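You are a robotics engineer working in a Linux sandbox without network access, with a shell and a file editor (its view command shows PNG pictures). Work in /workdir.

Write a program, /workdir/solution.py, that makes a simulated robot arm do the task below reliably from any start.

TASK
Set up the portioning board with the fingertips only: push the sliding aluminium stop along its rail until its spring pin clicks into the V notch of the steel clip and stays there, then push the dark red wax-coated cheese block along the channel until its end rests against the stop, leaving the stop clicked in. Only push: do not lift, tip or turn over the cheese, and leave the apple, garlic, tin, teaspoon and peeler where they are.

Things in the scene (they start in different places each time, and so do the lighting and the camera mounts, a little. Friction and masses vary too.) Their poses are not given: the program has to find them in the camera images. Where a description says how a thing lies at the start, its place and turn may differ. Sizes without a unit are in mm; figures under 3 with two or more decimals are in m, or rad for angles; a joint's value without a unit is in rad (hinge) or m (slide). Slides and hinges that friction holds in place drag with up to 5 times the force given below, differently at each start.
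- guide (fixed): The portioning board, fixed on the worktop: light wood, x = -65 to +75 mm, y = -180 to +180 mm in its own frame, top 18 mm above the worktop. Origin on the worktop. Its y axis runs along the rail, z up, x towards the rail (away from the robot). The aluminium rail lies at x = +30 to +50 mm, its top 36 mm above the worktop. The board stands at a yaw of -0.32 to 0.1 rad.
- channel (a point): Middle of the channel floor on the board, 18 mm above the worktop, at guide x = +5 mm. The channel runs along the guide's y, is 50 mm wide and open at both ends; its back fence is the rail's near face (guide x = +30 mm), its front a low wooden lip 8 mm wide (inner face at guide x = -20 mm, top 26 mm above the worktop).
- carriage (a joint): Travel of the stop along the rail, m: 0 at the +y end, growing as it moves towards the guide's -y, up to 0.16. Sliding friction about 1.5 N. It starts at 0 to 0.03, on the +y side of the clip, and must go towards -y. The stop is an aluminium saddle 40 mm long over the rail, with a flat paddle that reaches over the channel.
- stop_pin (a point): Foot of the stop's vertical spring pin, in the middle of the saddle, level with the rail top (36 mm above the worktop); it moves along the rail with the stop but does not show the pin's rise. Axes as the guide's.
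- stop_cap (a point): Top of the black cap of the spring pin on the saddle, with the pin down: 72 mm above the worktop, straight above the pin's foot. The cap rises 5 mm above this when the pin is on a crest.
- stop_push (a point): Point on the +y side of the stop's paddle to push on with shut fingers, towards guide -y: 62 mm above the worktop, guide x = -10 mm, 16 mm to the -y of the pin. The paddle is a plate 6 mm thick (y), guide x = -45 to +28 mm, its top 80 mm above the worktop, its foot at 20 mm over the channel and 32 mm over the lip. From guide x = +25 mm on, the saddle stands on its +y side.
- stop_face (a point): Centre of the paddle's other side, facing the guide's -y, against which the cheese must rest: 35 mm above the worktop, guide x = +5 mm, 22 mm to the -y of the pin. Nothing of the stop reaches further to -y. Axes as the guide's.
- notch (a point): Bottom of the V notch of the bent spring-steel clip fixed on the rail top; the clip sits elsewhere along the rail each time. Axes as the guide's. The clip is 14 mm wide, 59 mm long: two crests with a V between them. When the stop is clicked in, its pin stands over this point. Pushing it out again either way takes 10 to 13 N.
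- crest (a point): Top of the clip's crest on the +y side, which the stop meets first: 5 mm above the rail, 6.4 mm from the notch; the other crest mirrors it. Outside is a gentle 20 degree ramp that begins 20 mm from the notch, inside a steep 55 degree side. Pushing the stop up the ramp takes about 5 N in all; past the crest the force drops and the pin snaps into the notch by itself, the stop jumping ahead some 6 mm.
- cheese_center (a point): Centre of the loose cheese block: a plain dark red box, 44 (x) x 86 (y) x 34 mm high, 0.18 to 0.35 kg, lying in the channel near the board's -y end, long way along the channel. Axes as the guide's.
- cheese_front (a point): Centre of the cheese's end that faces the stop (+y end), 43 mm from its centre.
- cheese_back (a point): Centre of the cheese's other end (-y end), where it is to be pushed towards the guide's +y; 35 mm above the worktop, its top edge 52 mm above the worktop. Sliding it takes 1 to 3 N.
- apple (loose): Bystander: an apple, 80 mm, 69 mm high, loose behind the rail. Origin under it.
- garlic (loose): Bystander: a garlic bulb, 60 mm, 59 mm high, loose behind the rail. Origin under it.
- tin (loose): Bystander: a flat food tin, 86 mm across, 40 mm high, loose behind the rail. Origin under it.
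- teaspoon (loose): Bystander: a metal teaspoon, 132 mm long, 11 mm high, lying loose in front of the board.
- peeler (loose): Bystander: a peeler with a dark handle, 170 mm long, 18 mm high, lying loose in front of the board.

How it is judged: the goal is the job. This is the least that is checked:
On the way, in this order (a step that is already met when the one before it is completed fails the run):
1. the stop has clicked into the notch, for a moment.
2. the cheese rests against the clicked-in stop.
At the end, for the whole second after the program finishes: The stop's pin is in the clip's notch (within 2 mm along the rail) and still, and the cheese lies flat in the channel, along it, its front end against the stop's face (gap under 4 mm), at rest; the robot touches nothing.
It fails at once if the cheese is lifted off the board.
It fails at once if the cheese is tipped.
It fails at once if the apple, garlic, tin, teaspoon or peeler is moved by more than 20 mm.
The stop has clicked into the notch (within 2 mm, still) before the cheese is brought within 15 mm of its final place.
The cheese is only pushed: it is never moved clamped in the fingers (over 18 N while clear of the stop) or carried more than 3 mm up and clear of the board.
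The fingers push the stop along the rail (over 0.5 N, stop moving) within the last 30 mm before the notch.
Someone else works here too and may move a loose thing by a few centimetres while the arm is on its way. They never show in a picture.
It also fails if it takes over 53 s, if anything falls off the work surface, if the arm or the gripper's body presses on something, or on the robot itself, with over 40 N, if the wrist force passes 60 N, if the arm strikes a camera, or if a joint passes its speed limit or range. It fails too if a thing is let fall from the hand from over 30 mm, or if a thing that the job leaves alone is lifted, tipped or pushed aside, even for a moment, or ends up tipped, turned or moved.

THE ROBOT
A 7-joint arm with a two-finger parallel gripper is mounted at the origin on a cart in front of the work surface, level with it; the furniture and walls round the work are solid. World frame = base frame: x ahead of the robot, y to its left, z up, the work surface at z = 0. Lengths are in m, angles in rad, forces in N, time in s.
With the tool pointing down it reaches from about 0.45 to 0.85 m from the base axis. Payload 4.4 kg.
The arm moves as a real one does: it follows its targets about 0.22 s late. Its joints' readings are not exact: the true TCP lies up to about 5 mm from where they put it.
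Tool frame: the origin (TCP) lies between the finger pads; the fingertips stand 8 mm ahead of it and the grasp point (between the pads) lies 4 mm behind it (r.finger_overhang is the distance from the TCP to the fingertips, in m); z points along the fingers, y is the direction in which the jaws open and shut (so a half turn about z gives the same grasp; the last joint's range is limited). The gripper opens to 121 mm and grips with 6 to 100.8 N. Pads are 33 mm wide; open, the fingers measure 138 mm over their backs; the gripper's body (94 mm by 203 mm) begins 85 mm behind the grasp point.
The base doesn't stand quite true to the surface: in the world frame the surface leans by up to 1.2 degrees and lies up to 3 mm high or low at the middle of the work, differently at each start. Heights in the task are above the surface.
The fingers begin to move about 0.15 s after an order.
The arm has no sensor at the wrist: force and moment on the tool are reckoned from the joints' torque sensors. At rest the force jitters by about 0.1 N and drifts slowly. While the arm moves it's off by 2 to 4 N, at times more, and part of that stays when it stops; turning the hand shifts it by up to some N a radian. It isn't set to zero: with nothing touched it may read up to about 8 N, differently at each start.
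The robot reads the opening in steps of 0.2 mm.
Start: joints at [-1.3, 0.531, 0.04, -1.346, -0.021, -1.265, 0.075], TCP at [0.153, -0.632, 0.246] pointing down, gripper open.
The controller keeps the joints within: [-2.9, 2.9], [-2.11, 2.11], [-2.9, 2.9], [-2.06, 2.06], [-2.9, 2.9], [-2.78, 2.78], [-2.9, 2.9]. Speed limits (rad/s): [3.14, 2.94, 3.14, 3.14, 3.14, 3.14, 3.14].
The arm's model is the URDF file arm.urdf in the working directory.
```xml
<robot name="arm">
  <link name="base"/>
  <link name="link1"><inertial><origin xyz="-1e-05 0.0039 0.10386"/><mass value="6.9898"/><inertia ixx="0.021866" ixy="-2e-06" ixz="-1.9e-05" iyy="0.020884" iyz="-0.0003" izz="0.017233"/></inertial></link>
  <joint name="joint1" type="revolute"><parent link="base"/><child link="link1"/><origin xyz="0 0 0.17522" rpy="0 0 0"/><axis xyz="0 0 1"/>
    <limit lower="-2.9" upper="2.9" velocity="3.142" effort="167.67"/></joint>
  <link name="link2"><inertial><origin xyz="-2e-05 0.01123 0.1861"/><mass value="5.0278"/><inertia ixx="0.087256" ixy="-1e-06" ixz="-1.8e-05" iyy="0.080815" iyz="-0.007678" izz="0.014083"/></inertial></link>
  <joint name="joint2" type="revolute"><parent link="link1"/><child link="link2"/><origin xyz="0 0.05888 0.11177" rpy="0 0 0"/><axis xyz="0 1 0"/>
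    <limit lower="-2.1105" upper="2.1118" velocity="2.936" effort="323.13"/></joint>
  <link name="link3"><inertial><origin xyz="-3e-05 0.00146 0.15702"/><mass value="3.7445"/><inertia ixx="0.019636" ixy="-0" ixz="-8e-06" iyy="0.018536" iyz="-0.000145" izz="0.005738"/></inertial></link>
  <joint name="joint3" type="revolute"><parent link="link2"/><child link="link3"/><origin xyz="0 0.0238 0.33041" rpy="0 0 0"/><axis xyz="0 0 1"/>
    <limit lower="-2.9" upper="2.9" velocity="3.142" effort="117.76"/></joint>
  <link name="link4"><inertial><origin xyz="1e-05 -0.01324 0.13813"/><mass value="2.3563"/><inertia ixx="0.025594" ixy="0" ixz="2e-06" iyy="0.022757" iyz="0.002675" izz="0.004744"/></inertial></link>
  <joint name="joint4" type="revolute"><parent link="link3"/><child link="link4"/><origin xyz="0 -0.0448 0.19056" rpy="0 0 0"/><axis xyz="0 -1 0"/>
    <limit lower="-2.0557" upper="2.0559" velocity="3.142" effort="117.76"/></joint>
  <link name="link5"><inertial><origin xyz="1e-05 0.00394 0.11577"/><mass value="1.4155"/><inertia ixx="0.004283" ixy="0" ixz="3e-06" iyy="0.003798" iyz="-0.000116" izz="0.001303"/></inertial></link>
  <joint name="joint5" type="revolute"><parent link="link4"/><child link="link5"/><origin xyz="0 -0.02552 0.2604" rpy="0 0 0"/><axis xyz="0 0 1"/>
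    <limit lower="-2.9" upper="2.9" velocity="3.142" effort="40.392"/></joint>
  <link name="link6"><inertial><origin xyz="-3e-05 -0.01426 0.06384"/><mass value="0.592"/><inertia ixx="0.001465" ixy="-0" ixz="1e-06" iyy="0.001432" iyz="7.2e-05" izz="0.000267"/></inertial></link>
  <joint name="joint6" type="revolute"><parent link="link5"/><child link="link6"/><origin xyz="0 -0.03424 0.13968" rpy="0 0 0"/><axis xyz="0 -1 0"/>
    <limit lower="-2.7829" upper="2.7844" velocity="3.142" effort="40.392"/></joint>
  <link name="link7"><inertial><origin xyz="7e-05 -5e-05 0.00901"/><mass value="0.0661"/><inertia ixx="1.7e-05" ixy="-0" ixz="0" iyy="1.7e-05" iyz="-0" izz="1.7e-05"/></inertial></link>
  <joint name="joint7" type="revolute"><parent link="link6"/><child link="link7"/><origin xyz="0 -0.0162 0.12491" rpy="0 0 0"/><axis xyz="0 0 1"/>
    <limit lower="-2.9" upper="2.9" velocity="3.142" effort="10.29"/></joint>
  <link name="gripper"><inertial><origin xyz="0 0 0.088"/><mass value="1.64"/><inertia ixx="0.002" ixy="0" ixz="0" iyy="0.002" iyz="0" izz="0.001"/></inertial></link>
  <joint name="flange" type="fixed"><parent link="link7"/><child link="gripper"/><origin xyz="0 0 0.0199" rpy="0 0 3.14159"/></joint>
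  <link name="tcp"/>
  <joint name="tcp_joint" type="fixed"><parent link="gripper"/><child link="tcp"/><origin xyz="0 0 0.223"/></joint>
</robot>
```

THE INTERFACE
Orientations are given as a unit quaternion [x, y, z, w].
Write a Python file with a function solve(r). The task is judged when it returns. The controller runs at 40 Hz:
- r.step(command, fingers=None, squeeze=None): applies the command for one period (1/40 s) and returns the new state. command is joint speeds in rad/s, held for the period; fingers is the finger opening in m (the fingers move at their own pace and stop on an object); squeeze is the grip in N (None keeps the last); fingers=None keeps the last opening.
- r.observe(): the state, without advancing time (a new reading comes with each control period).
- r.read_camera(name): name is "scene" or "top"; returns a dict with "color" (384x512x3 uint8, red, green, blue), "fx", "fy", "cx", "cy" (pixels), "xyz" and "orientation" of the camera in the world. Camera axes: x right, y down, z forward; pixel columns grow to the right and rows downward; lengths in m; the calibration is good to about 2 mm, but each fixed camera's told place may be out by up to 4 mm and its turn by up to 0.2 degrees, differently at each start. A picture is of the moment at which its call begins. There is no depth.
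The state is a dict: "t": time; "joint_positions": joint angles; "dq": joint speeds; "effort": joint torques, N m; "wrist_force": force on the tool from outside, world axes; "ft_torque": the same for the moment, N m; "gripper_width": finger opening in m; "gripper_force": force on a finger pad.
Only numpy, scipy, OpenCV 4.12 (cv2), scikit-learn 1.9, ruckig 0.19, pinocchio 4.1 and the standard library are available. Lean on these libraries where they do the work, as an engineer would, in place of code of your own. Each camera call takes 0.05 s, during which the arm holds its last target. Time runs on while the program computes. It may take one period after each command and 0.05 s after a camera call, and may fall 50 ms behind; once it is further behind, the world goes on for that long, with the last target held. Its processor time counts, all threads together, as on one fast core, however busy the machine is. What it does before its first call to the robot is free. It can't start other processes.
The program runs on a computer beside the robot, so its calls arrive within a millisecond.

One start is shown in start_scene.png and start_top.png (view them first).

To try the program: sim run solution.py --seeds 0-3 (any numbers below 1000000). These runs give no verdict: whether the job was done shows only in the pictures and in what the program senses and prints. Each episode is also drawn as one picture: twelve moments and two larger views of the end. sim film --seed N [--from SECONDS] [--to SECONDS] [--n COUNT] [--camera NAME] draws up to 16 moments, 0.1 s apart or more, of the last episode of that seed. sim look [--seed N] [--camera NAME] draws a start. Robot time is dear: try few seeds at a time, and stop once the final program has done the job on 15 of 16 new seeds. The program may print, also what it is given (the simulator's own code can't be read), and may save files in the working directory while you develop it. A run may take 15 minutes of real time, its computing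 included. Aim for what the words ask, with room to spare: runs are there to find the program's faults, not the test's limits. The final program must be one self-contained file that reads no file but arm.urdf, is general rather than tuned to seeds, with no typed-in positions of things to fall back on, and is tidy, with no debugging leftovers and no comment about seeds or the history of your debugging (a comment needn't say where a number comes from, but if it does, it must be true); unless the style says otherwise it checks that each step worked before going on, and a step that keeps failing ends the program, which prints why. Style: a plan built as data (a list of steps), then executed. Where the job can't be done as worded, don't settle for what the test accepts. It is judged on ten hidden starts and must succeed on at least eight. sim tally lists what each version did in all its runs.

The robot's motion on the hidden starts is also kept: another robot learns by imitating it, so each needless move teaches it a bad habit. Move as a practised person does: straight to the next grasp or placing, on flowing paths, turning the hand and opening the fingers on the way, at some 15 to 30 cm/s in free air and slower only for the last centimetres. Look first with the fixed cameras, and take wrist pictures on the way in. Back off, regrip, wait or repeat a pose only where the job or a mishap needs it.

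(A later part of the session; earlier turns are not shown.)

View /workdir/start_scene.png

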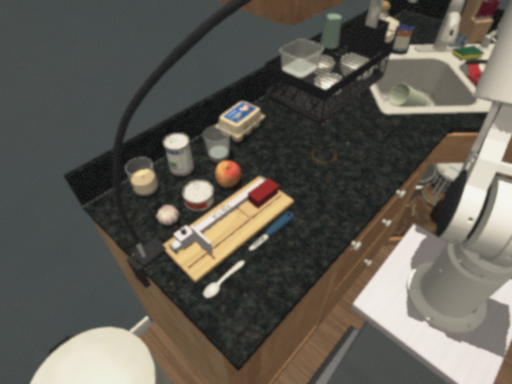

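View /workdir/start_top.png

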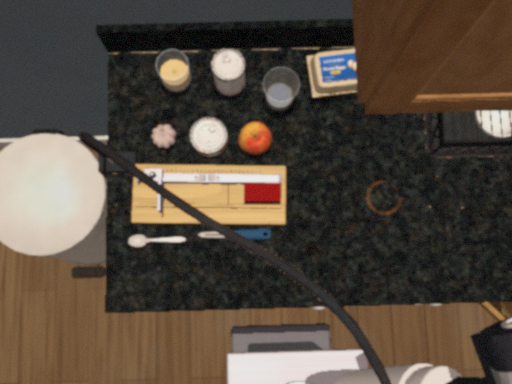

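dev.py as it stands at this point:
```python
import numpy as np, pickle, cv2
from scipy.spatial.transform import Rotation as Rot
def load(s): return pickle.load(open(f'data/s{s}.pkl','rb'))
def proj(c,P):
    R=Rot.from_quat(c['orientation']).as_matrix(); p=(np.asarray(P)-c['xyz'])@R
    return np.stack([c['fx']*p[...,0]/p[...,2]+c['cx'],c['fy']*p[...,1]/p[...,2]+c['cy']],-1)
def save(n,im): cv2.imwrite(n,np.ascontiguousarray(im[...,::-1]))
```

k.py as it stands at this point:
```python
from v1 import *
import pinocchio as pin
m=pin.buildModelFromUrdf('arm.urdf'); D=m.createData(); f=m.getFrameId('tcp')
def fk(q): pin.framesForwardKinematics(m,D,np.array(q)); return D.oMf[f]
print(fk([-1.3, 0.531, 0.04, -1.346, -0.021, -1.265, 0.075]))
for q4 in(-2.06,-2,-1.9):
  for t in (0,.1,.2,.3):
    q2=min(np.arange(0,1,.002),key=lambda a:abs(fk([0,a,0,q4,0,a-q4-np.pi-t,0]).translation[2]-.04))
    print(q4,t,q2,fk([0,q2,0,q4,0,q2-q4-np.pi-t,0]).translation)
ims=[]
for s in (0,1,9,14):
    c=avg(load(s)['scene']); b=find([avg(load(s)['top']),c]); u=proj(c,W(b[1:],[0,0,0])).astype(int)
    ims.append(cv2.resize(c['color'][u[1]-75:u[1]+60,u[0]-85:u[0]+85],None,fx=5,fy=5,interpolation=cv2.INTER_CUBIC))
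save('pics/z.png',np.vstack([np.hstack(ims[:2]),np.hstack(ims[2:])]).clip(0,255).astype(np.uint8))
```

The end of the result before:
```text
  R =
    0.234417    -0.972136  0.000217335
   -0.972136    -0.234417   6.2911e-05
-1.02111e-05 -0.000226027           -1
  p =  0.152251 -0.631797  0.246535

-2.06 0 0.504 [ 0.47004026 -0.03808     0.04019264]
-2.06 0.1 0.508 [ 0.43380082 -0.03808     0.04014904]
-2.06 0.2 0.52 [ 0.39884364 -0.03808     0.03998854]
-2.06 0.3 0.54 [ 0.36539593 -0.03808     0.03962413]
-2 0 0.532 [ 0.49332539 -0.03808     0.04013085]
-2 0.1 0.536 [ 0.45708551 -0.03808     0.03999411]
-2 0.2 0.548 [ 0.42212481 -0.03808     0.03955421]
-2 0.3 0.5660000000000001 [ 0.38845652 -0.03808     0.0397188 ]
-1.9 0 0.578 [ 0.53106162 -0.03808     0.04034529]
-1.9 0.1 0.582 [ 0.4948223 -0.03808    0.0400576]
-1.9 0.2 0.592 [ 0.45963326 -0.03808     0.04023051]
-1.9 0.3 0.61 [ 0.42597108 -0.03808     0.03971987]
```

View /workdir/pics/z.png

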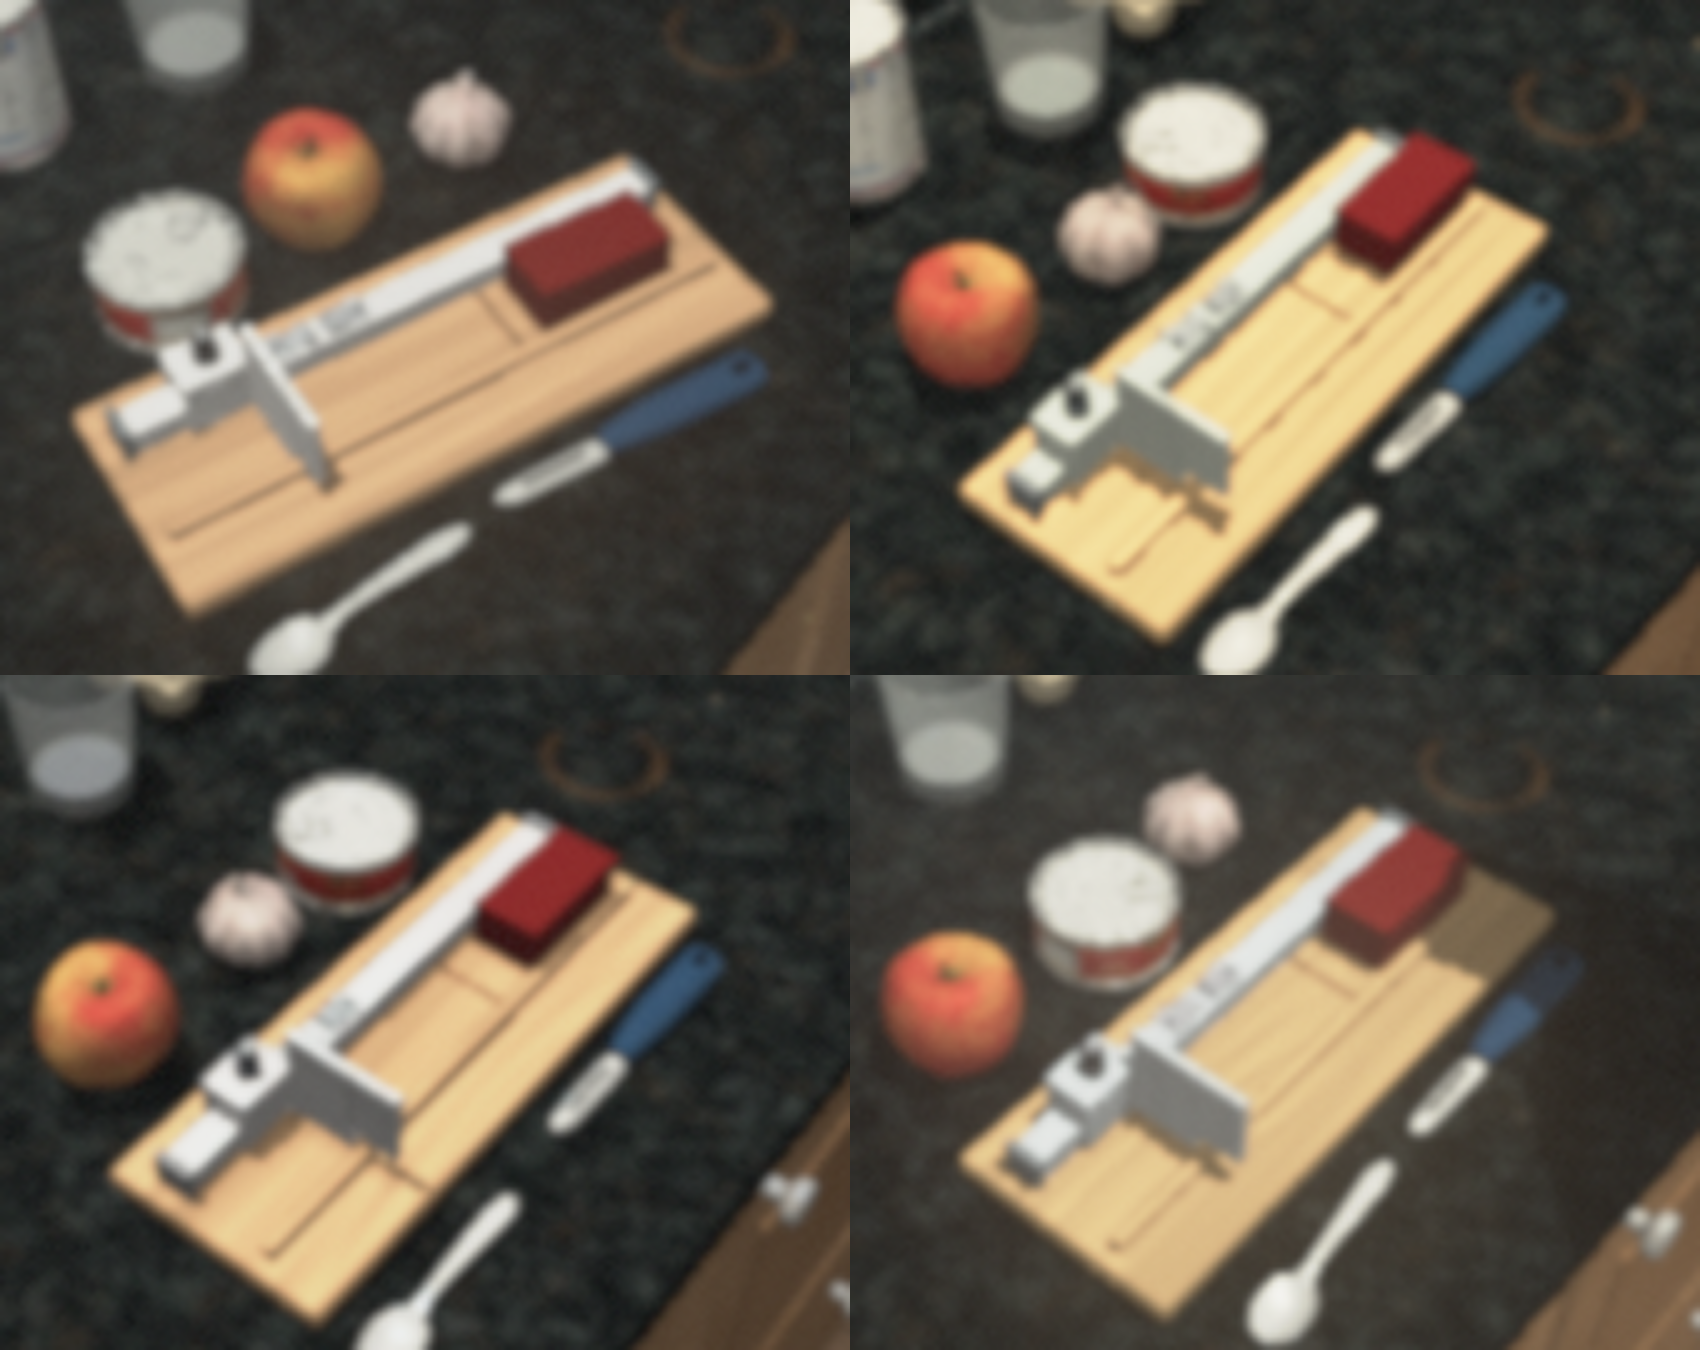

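```bash
cd /workdir; cat > vis.py <<'E'
import cv2
import numpy as np
from scipy.ndimage import gaussian_filter1d
from scipy.optimize import least_squares
from scipy.spatial.transform import Rotation

BOARD_X = (-0.065, 0.075)
BOARD_Y = (-0.180, 0.180)
BOARD_TOP = 0.018

def grid(xs, ys, z):
    """Points of a level patch, indexed [x, y]."""
    x, y = np.meshgrid(xs, ys, indexing="ij")
    return np.stack([x, y, np.full_like(x, z)], -1)


class View:
    """One picture with its camera model."""

    def __init__(self, shot):
        self.image = shot["color"].astype(np.float32)
        self.rotation = Rotation.from_quat(shot["orientation"]).as_matrix()
        self.position = np.asarray(shot["xyz"], float)
        self.focal = np.array([shot["fx"], shot["fy"]])
        self.centre = np.array([shot["cx"], shot["cy"]])

    def project(self, points):
        p = (points - self.position) @ self.rotation
        return self.focal * p[..., :2] / p[..., 2:] + self.centre

    def sample(self, points):
        """Colours seen at a 2-D array of world points."""
        return cv2.remap(self.image, self.project(points).astype(np.float32), None, cv2.INTER_CUBIC)


class Board:
    def __init__(self, pose, shifts):
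        self.origin = np.array(pose[:3])
        self.rotation = Rotation.from_euler("xyz", pose[3:6]).as_matrix()
        self.shifts = shifts

    def to_world(self, points):
        return np.asarray(points) @ self.rotation.T + self.origin

    def to_guide(self, points):
        return (np.asarray(points) - self.origin) @ self.rotation

    def seen(self, camera, points):
        return self.to_world(points) + self.shifts[camera]


def rough_board_pose(views):
    cell = 0.005
    xs, ys = np.arange(0.25, 0.95, cell), np.arange(-0.5, 0.6, cell)
    wood = 0
    for view in views:
        red, green, blue = np.moveaxis(view.sample(grid(xs, ys, BOARD_TOP)), -1, 0)
        wood += ((red > 110) & (green > 0.66 * red) & (green < 1.1 * red) & (blue < 0.8 * green)).astype(np.float32)
    span = np.arange(-44, 45) * cell
    candidates = []
    for yaw in np.arange(-0.40, 0.20, 0.03):
        local = grid(span, span, 0.0) @ Rotation.from_euler("z", yaw).as_matrix()
        outside = np.maximum(abs(local[..., 0] - np.mean(BOARD_X)) - np.ptp(BOARD_X) / 2, abs(local[..., 1]) - BOARD_Y[1])
        kernel = (2.0 * (outside < 0) - (outside < 0.015)).astype(np.float32)
        score = cv2.filter2D(wood, -1, kernel, borderType=cv2.BORDER_CONSTANT)
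        i, j = np.unravel_index(score.argmax(), score.shape)
        candidates.append((score[i, j], xs[i], ys[j], yaw))
    _, x, y, yaw = max(candidates)
    return np.array([x, y, 0, 0, 0, yaw])


def board_outline():
    points, normals = [], []
    for x, sign in zip(BOARD_X, (-1, 1)):
        for y in np.linspace(-0.17, 0.17, 35):
            points.append([x, y, BOARD_TOP]); normals.append([sign, 0, 0])
    for y, sign in zip(BOARD_Y, (-1, 1)):
        for x in np.linspace(-0.057, 0.067, 22):
            points.append([x, y, BOARD_TOP]); normals.append([0, sign, 0])
    return np.array(points), np.array(normals, float)


def find_board(views, dbg=False):
    points, normals = board_outline()
    start = np.r_[rough_board_pose(views), np.zeros(6), np.zeros(2)]
    spread = np.r_[1, 1, 0.003, 0.01, 0.01, 1, np.full(6, 0.003), 0.001, 0.001]
    build = lambda p: Board(p[:6], p[6:12].reshape(2, 3))
    params = start
    for reach in (0.014, 0.006):
        board, edges = build(params), []
        offsets = np.arange(-reach, reach, 0.00025)
        for camera, view in enumerate(views):
            probes = board.seen(camera, points[:, None] + offsets[:, None] * normals[:, None])
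            colour = view.sample(probes)
            fall = -gaussian_filter1d(colour[..., 0], 3, axis=1, order=1)
            best = fall.argmax(1); rows = np.arange(len(best))
            inner, outer = colour[rows, np.maximum(best - 16, 0)], colour[rows, np.minimum(best + 16, len(offsets) - 1)]
            good = (inner[:, 0] - outer[:, 0] > 50) & (inner[:, 2] < 0.8 * inner[:, 0]) & (outer[:, 0] < 100)
            edges.append((good, view.project(probes[rows, best][good])))

        def residuals(p):
            board, out = build(p), [(p - start) / spread]
            for camera, (view, (good, pixels)) in enumerate(zip(views, edges)):
                rim = points[good] + p[12 + camera] * normals[good]
                a = view.project(board.seen(camera, rim))
                along = view.project(board.seen(camera, rim + 0.001 * np.cross([0, 0, 1], normals[good]))) - a
                miss = pixels - a
                out.append((along[:, 0] * miss[:, 1] - along[:, 1] * miss[:, 0]) / np.linalg.norm(along, axis=1) / 0.4)
            return np.concatenate(out)
        fit = least_squares(residuals, params, loss="cauchy" , x_scale=np.minimum(spread, 0.01), max_nfev=15)
        params = fit.x
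    if dbg: print(np.round(params*1000,1).tolist(), [int(e[0].sum()) for e in edges], np.median(abs(fit.fun)).round(2), (abs(fit.fun)<2).sum())
    return build(params)
E
cat > t1.py <<'E'
from vis import *
from dev import load,save
import time
rows=[]
for s in range(16):
    d=load(s); vs=[View(d[n][0]) for n in('top','scene')]
    t=time.process_time(); b=find_board(vs,True); t=time.process_time()-t
    G=grid(np.arange(.056,.024,-.0004),np.arange(.185,-.185,-.0004),.037)
    rows.append(np.hstack([v.sample(b.seen(i,G)) for i,v in enumerate(vs)]))
print(t)
save('pics/z.png',((np.vstack(rows)-90)*1.7).clip(0,255).astype(np.uint8))
E
python t1.py
```

View /workdir/pics/z.png

```text
[456.8, 123.9, 2.1, 12.3, -0.9, -314.8, 6.8, -0.0, 1.4, -1.3, 0.0, 0.2, 1.3, 1.2] [105, 85] 0.38 199
[486.5, 94.6, 0.8, 3.2, 7.1, 77.7, -0.9, 0.2, -0.4, 0.9, -0.2, 1.5, 1.1, 0.8] [107, 98] 0.37 217
[461.6, 136.0, -0.5, 18.9, -1.7, -281.5, 1.5, -0.9, 0.5, -1.5, 0.9, -8.4, 1.6, 2.6] [106, 80] 0.39 196
[446.5, 149.4, -1.0, 4.9, -26.1, -74.6, -0.5, -2.1, 0.3, 0.5, 2.1, -1.6, 1.2, 1.6] [107, 95] 0.4 213
[494.0, 114.7, 0.5, -10.0, -0.6, -289.4, -1.9, 0.6, -0.5, 1.9, -0.6, 1.1, 1.3, 1.5] [106, 90] 0.35 207
[531.8, 118.7, -1.2, 9.3, -7.8, -202.7, -2.4, -0.4, -0.6, 2.4, 0.4, -0.5, 1.2, 1.4] [107, 92] 0.36 211
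[467.7, 89.7, 5.7, -0.3, 0.9, -161.1, -0.3, -1.8, 1.2, 0.3, 1.8, 0.2, 0.8, 1.3] [106, 77] 0.42 195
[462.0, 107.5, 1.5, 20.6, -20.4, -223.6, 2.6, -1.1, 1.6, -3.5, 1.1, -0.0, 1.2, 0.6] [106, 98] 0.35 213
[453.8, 189.7, 2.1, -3.5, -3.4, 9.2, -1.2, -1.6, 0.1, 1.2, 1.6, 1.9, 1.2, 0.8] [108, 103] 0.42 223
[437.0, 65.5, 0.5, -8.8, 6.5, 3.4, 1.4, -0.9, 0.9, -6.3, 0.9, -0.3, 1.2, 1.0] [108, 94] 0.36 213
[512.2, 140.0, 0.6, 8.0, -5.7, -257.5, 0.1, 0.0, 1.8, -0.1, -0.0, -0.8, 0.7, 1.8] [104, 53] 0.31 169
[514.8, 111.9, -0.3, -9.7, -58.0, -307.3, -0.2, -1.5, 1.5, 0.2, 1.5, -2.3, 0.6, 1.6] [105, 80] 0.39 193
[465.9, 145.2, -0.1, -1.4, -5.6, -246.5, 0.2, 1.6, -0.2, -0.2, -1.6, 0.1, 1.2, 1.4] [106, 103] 0.42 221
[535.2, 170.9, 0.7, 3.1, -3.8, -211.8, 2.0, 0.0, 1.5, -2.0, -0.0, -0.6, 0.7, 1.4] [106, 88] 0.41 206
[441.5, 61.1, -0.0, -3.0, -8.8, 44.2, -0.5, 0.2, -0.7, 0.5, -0.2, 0.6, 1.2, 1.7] [108, 57] 0.35 178
[536.8, 146.5, -0.0, 20.8, -21.2, -300.6, 1.2, 1.0, 1.4, -1.2, -1.0, -1.5, 0.4, 0.5] [102, 79] 0.4 191
0.3384614130000001
```

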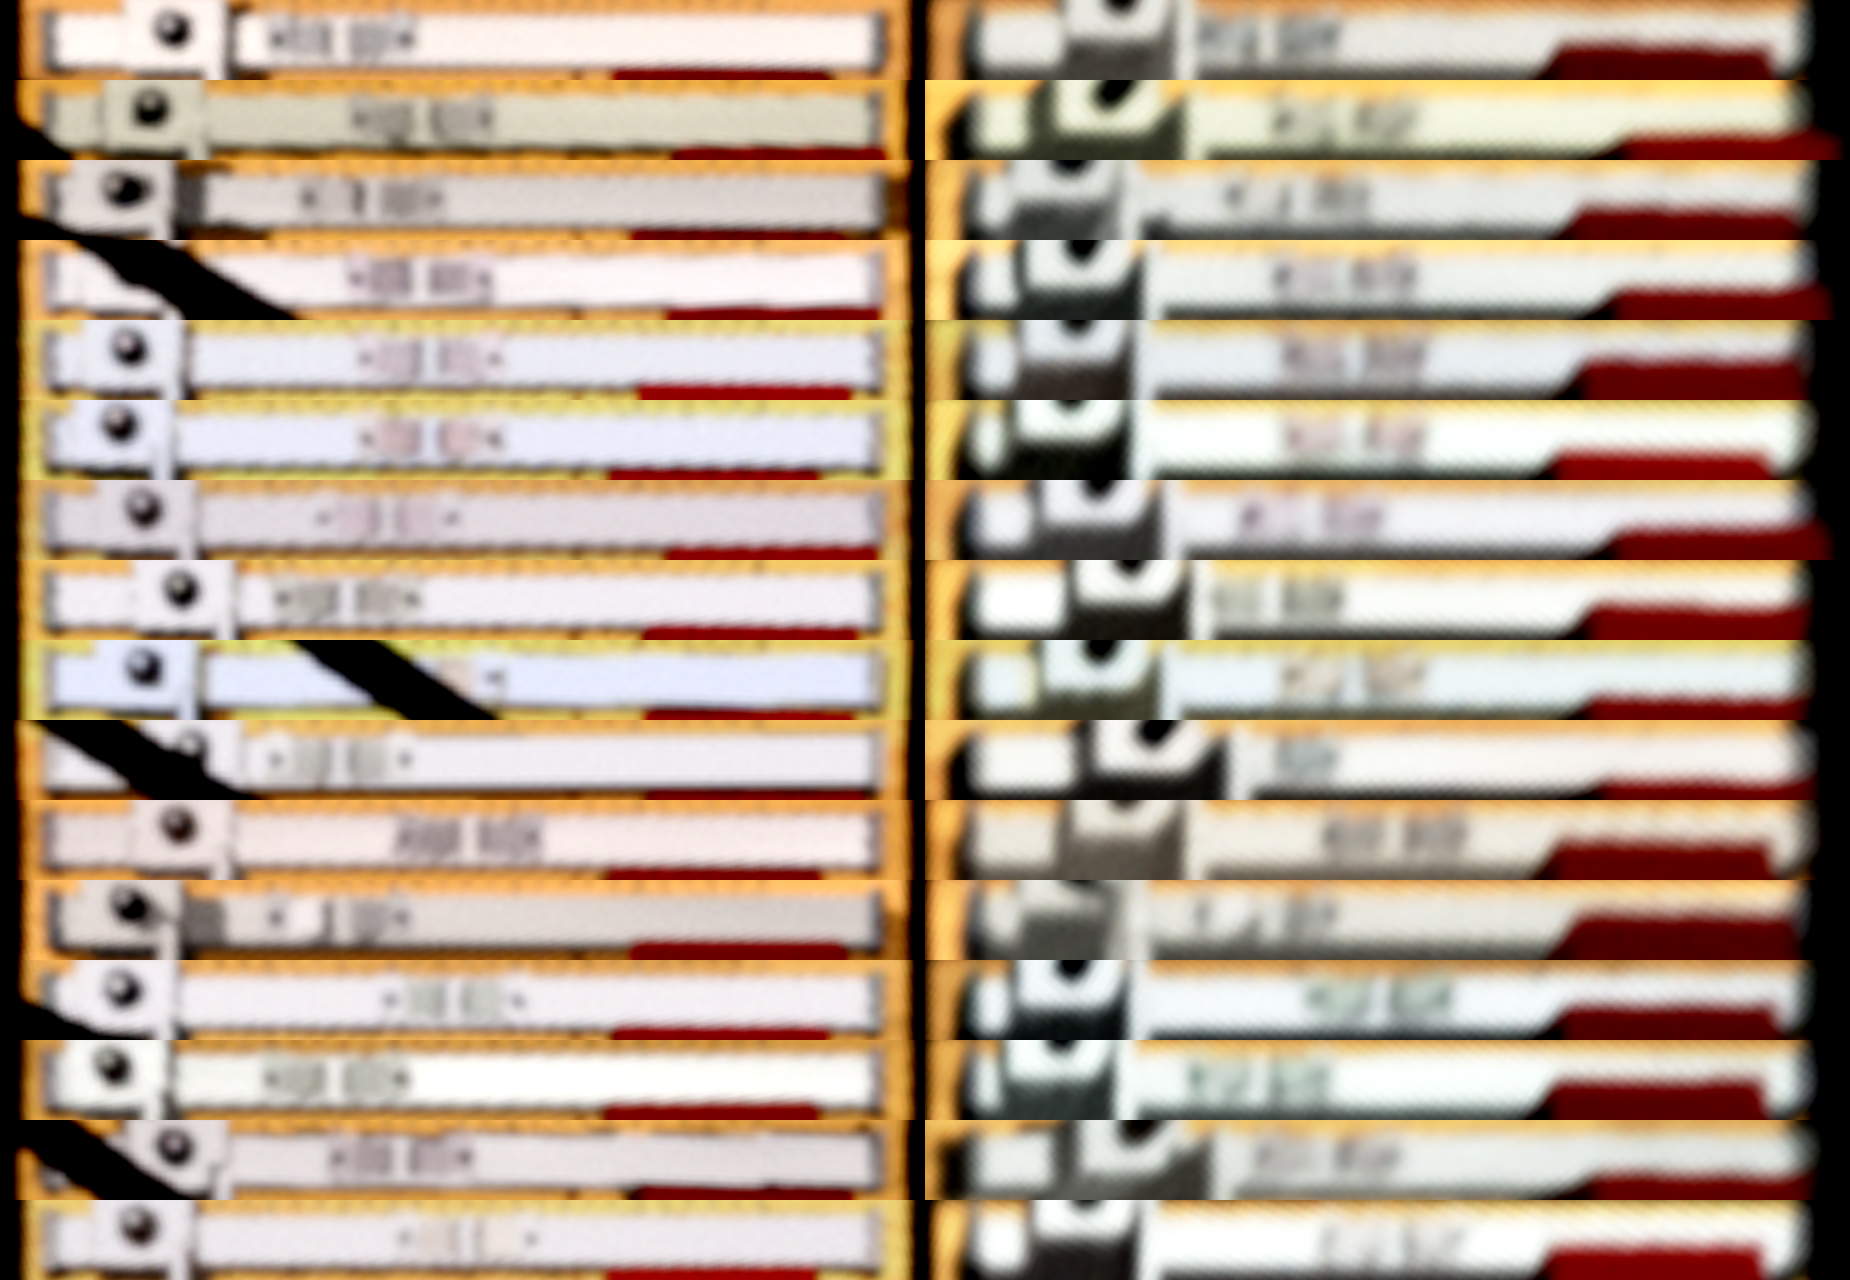

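```bash
cd /workdir; cat > g.py <<'E'
from vis import *
from dev import load,save
# neck centre lines picked as dark/neutral curves: voxel carve across all starts
vs=[[View(load(s)[n][0]) for n in('top','scene')] for s in range(16)]
def ray(v,uv): d=v.rotation@np.r_[(np.array(uv)-v.centre)/v.focal,1]; return v.position,d/np.linalg.norm(d)
top,sc=vs[0]
tp=np.array([(99,137),(120,158),(150,181),(200,213),(250,245),(300,276),(340,305),(370,340),(400,383)],float)
tp=np.array([np.interp(np.linspace(0,8,200),range(9),tp[:,k]) for k in(0,1)]).T
for uv in [(122,262),(108,232),(100,195),(100,160),(107,120),(125,85),(150,52),(180,25),(210,3)]:
    o,d=ray(sc,uv); P=o+np.linspace(.2,1.2,500)[:,None]*d
    e=np.linalg.norm(top.project(P)[:,None]-tp[None],axis=2).min(1); print(uv,P[e.argmin()].round(3),e.min().round(1))
for z in(.4,.5,.6):
    o,d=ray(top,(385,120)); print('cab',o+d*(z-o[2])/d[2], sc.project(o+d*(z-o[2])/d[2]))
E
python g.py
```

```bash
cd /workdir; python - <<'E'
s=open('vis.py').read()
s=s.replace('''out.append((along[:, 0] * miss[:, 1] - along[:, 1] * miss[:, 0]) / np.linalg.norm(along, axis=1) / 0.4)''','''error = (along[:, 0] * miss[:, 1] - along[:, 1] * miss[:, 0]) / np.linalg.norm(along, axis=1)
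                out.append(np.arctan(error / 0.5))''').replace('loss="cauchy" , ','')
s+='''

STEP=0.00025
def find_stop(views, board, dbg=False):
    ys = np.arange(-0.07, 0.16, STEP)
    half = 0.003
    total = 0; per=[]
    for camera, view in enumerate(views):
        blue = view.sample(board.seen(camera, grid(np.arange(-0.040, 0.010, 0.002), ys, 0.080)))[..., 2]
        slope = gaussian_filter1d(blue, 3, axis=1, order=1)
        k = round(0.0035 / STEP)
        rise, fall = np.roll(slope, k, 1), -np.roll(slope, -k, 1)
        ridge = np.sqrt(np.maximum(rise, 0) * np.maximum(fall, 0)).mean(0)
        per.append((round(1000*(ys[ridge.argmax()]+.019),1), round(float(ridge.max()),1)))
        total = total + ridge
    if dbg: print('stop',*[f'{a:.1f}({b})' for a,b in per], end=' | ')
    return ys[total.argmax()] + 0.019

def find_notch(views, board, pin, dbg=False):
    ys = np.arange(-0.09, 0.16, STEP)
    u = np.arange(-0.044, 0.044+STEP/2, STEP)
    shade = gaussian_filter1d(1.0*((abs(u) > 0.005) & (abs(u) < 0.0295)) + 1.0*(abs(abs(u) - 0.026) < 0.002), 6)
    total=0; per=[]
    for camera, view in enumerate(views):
        light = view.sample(board.seen(camera, grid(np.arange(0.037, 0.0435, 0.001), ys, 0.038))).mean((0, 2))
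        eye = board.to_guide(view.position)
        top = pin - 0.022
        hidden = min(top, top + (top - eye[1]) * (0.080 - 0.036) / (eye[2] - 0.080)) - 0.004
        rail = np.median(light[ys < hidden])
        valid = minimum_filter1d((light > 0.7 * rail) & (ys < hidden), 33) * 1.0
        dark = np.clip(1 - light / rail, -0.02, 0.12) * valid
        corr = lambda a, k: np.correlate(a, k, "same")
        one = np.ones_like(shade)
        n = corr(valid, one) + 1e-6
        cov = corr(dark, shade) - corr(dark, one) * corr(valid, shade) / n
        var = corr(valid, shade ** 2) - corr(valid, shade) ** 2 / n
        score = np.maximum(cov,0) ** 2 / (var + 10)
        per.append((1000*ys[score.argmax()], score.max()))
        total = total + score
    b=ys[total.argmax()]
    if dbg: print('notch',*[f'{a:.1f}({b:.2f})' for a,b in per], f'{b*1000:.1f} second {total[abs(ys-b)>.01].max()/total.max():.2f}', end=' | ')
    return b
'''
s=s.replace('import gaussian_filter1d','import gaussian_filter1d, minimum_filter1d')
open('vis.py','w').write(s)
E
cat > t1.py <<'E'
from vis import *
from dev import load,save
import time
rows=[]
for s in range(16):
    d=load(s); vs=[View(d[n][0]) for n in('top','scene')]
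    t=time.process_time(); b=find_board(vs,True); 
    p=find_stop(vs,b,True); n=find_notch(vs,b,p,True); print();t=time.process_time()-t
    G=grid(np.arange(.056,.024,-.0004),np.arange(.185,-.185,-.0004),.037)
    im=[v.sample(b.seen(i,G)) for i,v in enumerate(vs)]
    for x in im:
        for y in (n,n-.026,n+.026): x[:22,round((.185-y)/.0004)]=(0,0,255)
    rows.append(np.hstack(im))
print(t)
save('pics/z.png',((np.vstack(rows)-90)*1.7).clip(0,255).astype(np.uint8))
E
python t1.py
```

View /workdir/pics/z.png

```text
(122, 262) [0.62  0.431 0.034] 0.1
(108, 232) [0.613 0.426 0.157] 0.5
(100, 195) [0.595 0.409 0.273] 0.3
(100, 160) [0.572 0.388 0.361] 1.8
(107, 120) [0.544 0.36  0.44 ] 0.2
(125, 85) [0.512 0.329 0.496] 0.4
(150, 52) [0.481 0.294 0.54 ] 0.9
(180, 25) [0.451 0.259 0.571] 0.2
(210, 3) [0.427 0.225 0.593] 1.2
cab [ 0.5890183  -0.10902701  0.4       ] [271.90568435  35.86179096]
cab [ 0.55693146 -0.0871782   0.5       ] [277.89171742  -5.23051656]
cab [ 0.52484462 -0.0653294   0.6       ] [285.80610088 -59.5603665 ]
```

```text
[459.8, 123.7, 1.5, 9.2, -2.8, -315.6, 3.8, 0.2, 1.6, -3.8, -0.2, -0.1, 1.3, 1.2] [105, 89] 0.28 208
stop 112.8(2.7) 112.3(3.2) | notch 47.5(0.41) 48.3(0.48) 47.8 second 0.25 | 
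[486.4, 94.7, 1.3, 0.9, 2.6, 77.4, -0.8, 0.0, -0.1, 0.8, -0.0, 1.4, 1.0, 0.6] [107, 97] 0.26 218
stop 122.5(2.7) 121.5(2.8) | notch 16.3(0.69) 18.8(0.60) 17.3 second 0.06 | 
[460.4, 136.9, -1.5, 15.1, -12.3, -281.6, 2.6, -1.9, 2.1, -2.6, 1.9, -3.6, 1.4, 1.6] [105, 94] 0.28 213
stop 133.3(2.7) 132.5(3.3) | notch 36.5(0.57) 36.5(0.60) 36.5 second 0.08 | 
[446.2, 149.6, -1.0, 6.7, -13.9, -74.2, -0.3, -2.2, -0.1, 0.3, 2.2, -0.9, 1.3, 1.7] [107, 95] 0.3 216
stop 129.8(4.7) 130.3(3.6) | notch 17.3(0.65) 18.3(0.52) 17.8 second 0.06 | 
[493.5, 115.2, 1.4, -11.3, -4.6, -289.5, -1.4, 0.1, -0.4, 1.4, -0.1, 1.8, 1.2, 1.1] [106, 93] 0.32 213
stop 129.0(4.4) 129.0(3.1) | notch 13.0(0.48) 14.5(0.68) 13.8 second 0.12 | 
[531.2, 119.1, -0.2, 7.7, -11.1, -203.8, -2.0, -0.9, -0.2, 2.0, 0.9, 0.0, 1.0, 1.0] [107, 92] 0.29 213
stop 132.3(4.7) 132.0(3.1) | notch 12.8(0.57) 14.5(0.79) 13.8 second 0.05 | 
[468.2, 89.4, 3.3, -0.7, 0.0, -161.6, -0.6, -1.5, 2.1, 0.6, 1.5, 1.2, 0.9, 1.3] [106, 79] 0.31 199
stop 124.8(2.3) 124.5(3.0) | notch 30.0(0.21) 31.5(0.56) 31.0 second 0.11 | 
[462.0, 106.9, 0.7, 16.0, -11.9, -224.6, 2.6, -0.4, 1.8, -2.6, 0.4, -1.1, 1.3, 1.1] [107, 95] 0.28 216
stop 109.5(2.9) 110.0(3.9) | notch 45.5(0.37) 46.0(0.34) 45.8 second 0.13 | 
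[453.8, 189.6, 2.2, -4.0, -5.2, 9.6, -1.3, -1.4, 0.6, 1.3, 1.4, 1.6, 1.1, 0.9] [108, 103] 0.37 225
stop 123.3(5.4) 123.3(3.9) | notch 11.3(0.18) 15.0(0.56) 14.3 second 0.18 | 
[434.7, 65.4, 0.6, -9.0, 3.0, 3.5, 3.7, -0.8, 1.4, -3.7, 0.8, -0.8, 1.1, 1.1] [108, 94] 0.29 216
stop 107.3(3.3) 106.3(3.5) | notch 49.0(0.22) 50.0(0.31) 49.5 second 0.24 | 
[511.9, 140.4, 1.4, 5.3, -8.7, -258.0, 0.4, -0.4, 1.5, -0.4, 0.4, -0.1, 0.7, 1.4] [104, 58] 0.27 176
stop 109.5(4.0) 109.5(2.5) | notch -2.2(0.69) -1.5(1.03) -1.7 second 0.04 | 
[514.5, 112.2, -1.1, -4.2, -21.4, -306.9, 0.1, -1.6, -0.3, -0.1, 1.6, -0.7, 1.1, 2.1] [105, 84] 0.35 201
stop 130.8(4.3) 130.8(2.0) | notch 49.5(0.38) 48.8(0.34) 49.3 second 0.28 | 
[465.4, 145.6, 0.8, -2.8, -8.3, -246.9, 0.5, 1.1, 0.1, -0.5, -1.1, 0.8, 1.0, 1.0] [106, 103] 0.31 223
stop 131.5(2.8) 131.8(3.9) | notch 3.8(0.44) 4.0(0.73) 3.8 second 0.06 | 
[534.8, 171.1, 1.3, 3.4, -4.3, -211.9, 2.3, -0.3, 1.4, -2.3, 0.3, -0.1, 0.7, 1.2] [106, 87] 0.32 207
stop 134.8(4.3) 135.0(3.6) | notch 50.5(0.47) 52.0(0.70) 51.5 second 0.21 | 
[441.1, 61.6, 0.9, -1.8, -9.4, 44.5, -0.2, -0.2, -0.2, 0.2, 0.2, 1.1, 1.1, 1.5] [108, 59] 0.28 181
stop 114.0(2.8) 113.8(2.8) | notch 25.0(0.69) 26.3(0.47) 25.5 second 0.10 | 
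[537.0, 146.4, -0.4, 17.6, -12.8, -301.1, 1.0, 1.2, 1.6, -1.0, -1.2, -1.9, 0.5, 0.7] [102, 79] 0.32 195
stop 124.5(4.1) 124.3(3.2) | notch -2.0(0.14) -0.7(0.28) -1.2 second 0.16 | 
0.38553561499999933
```

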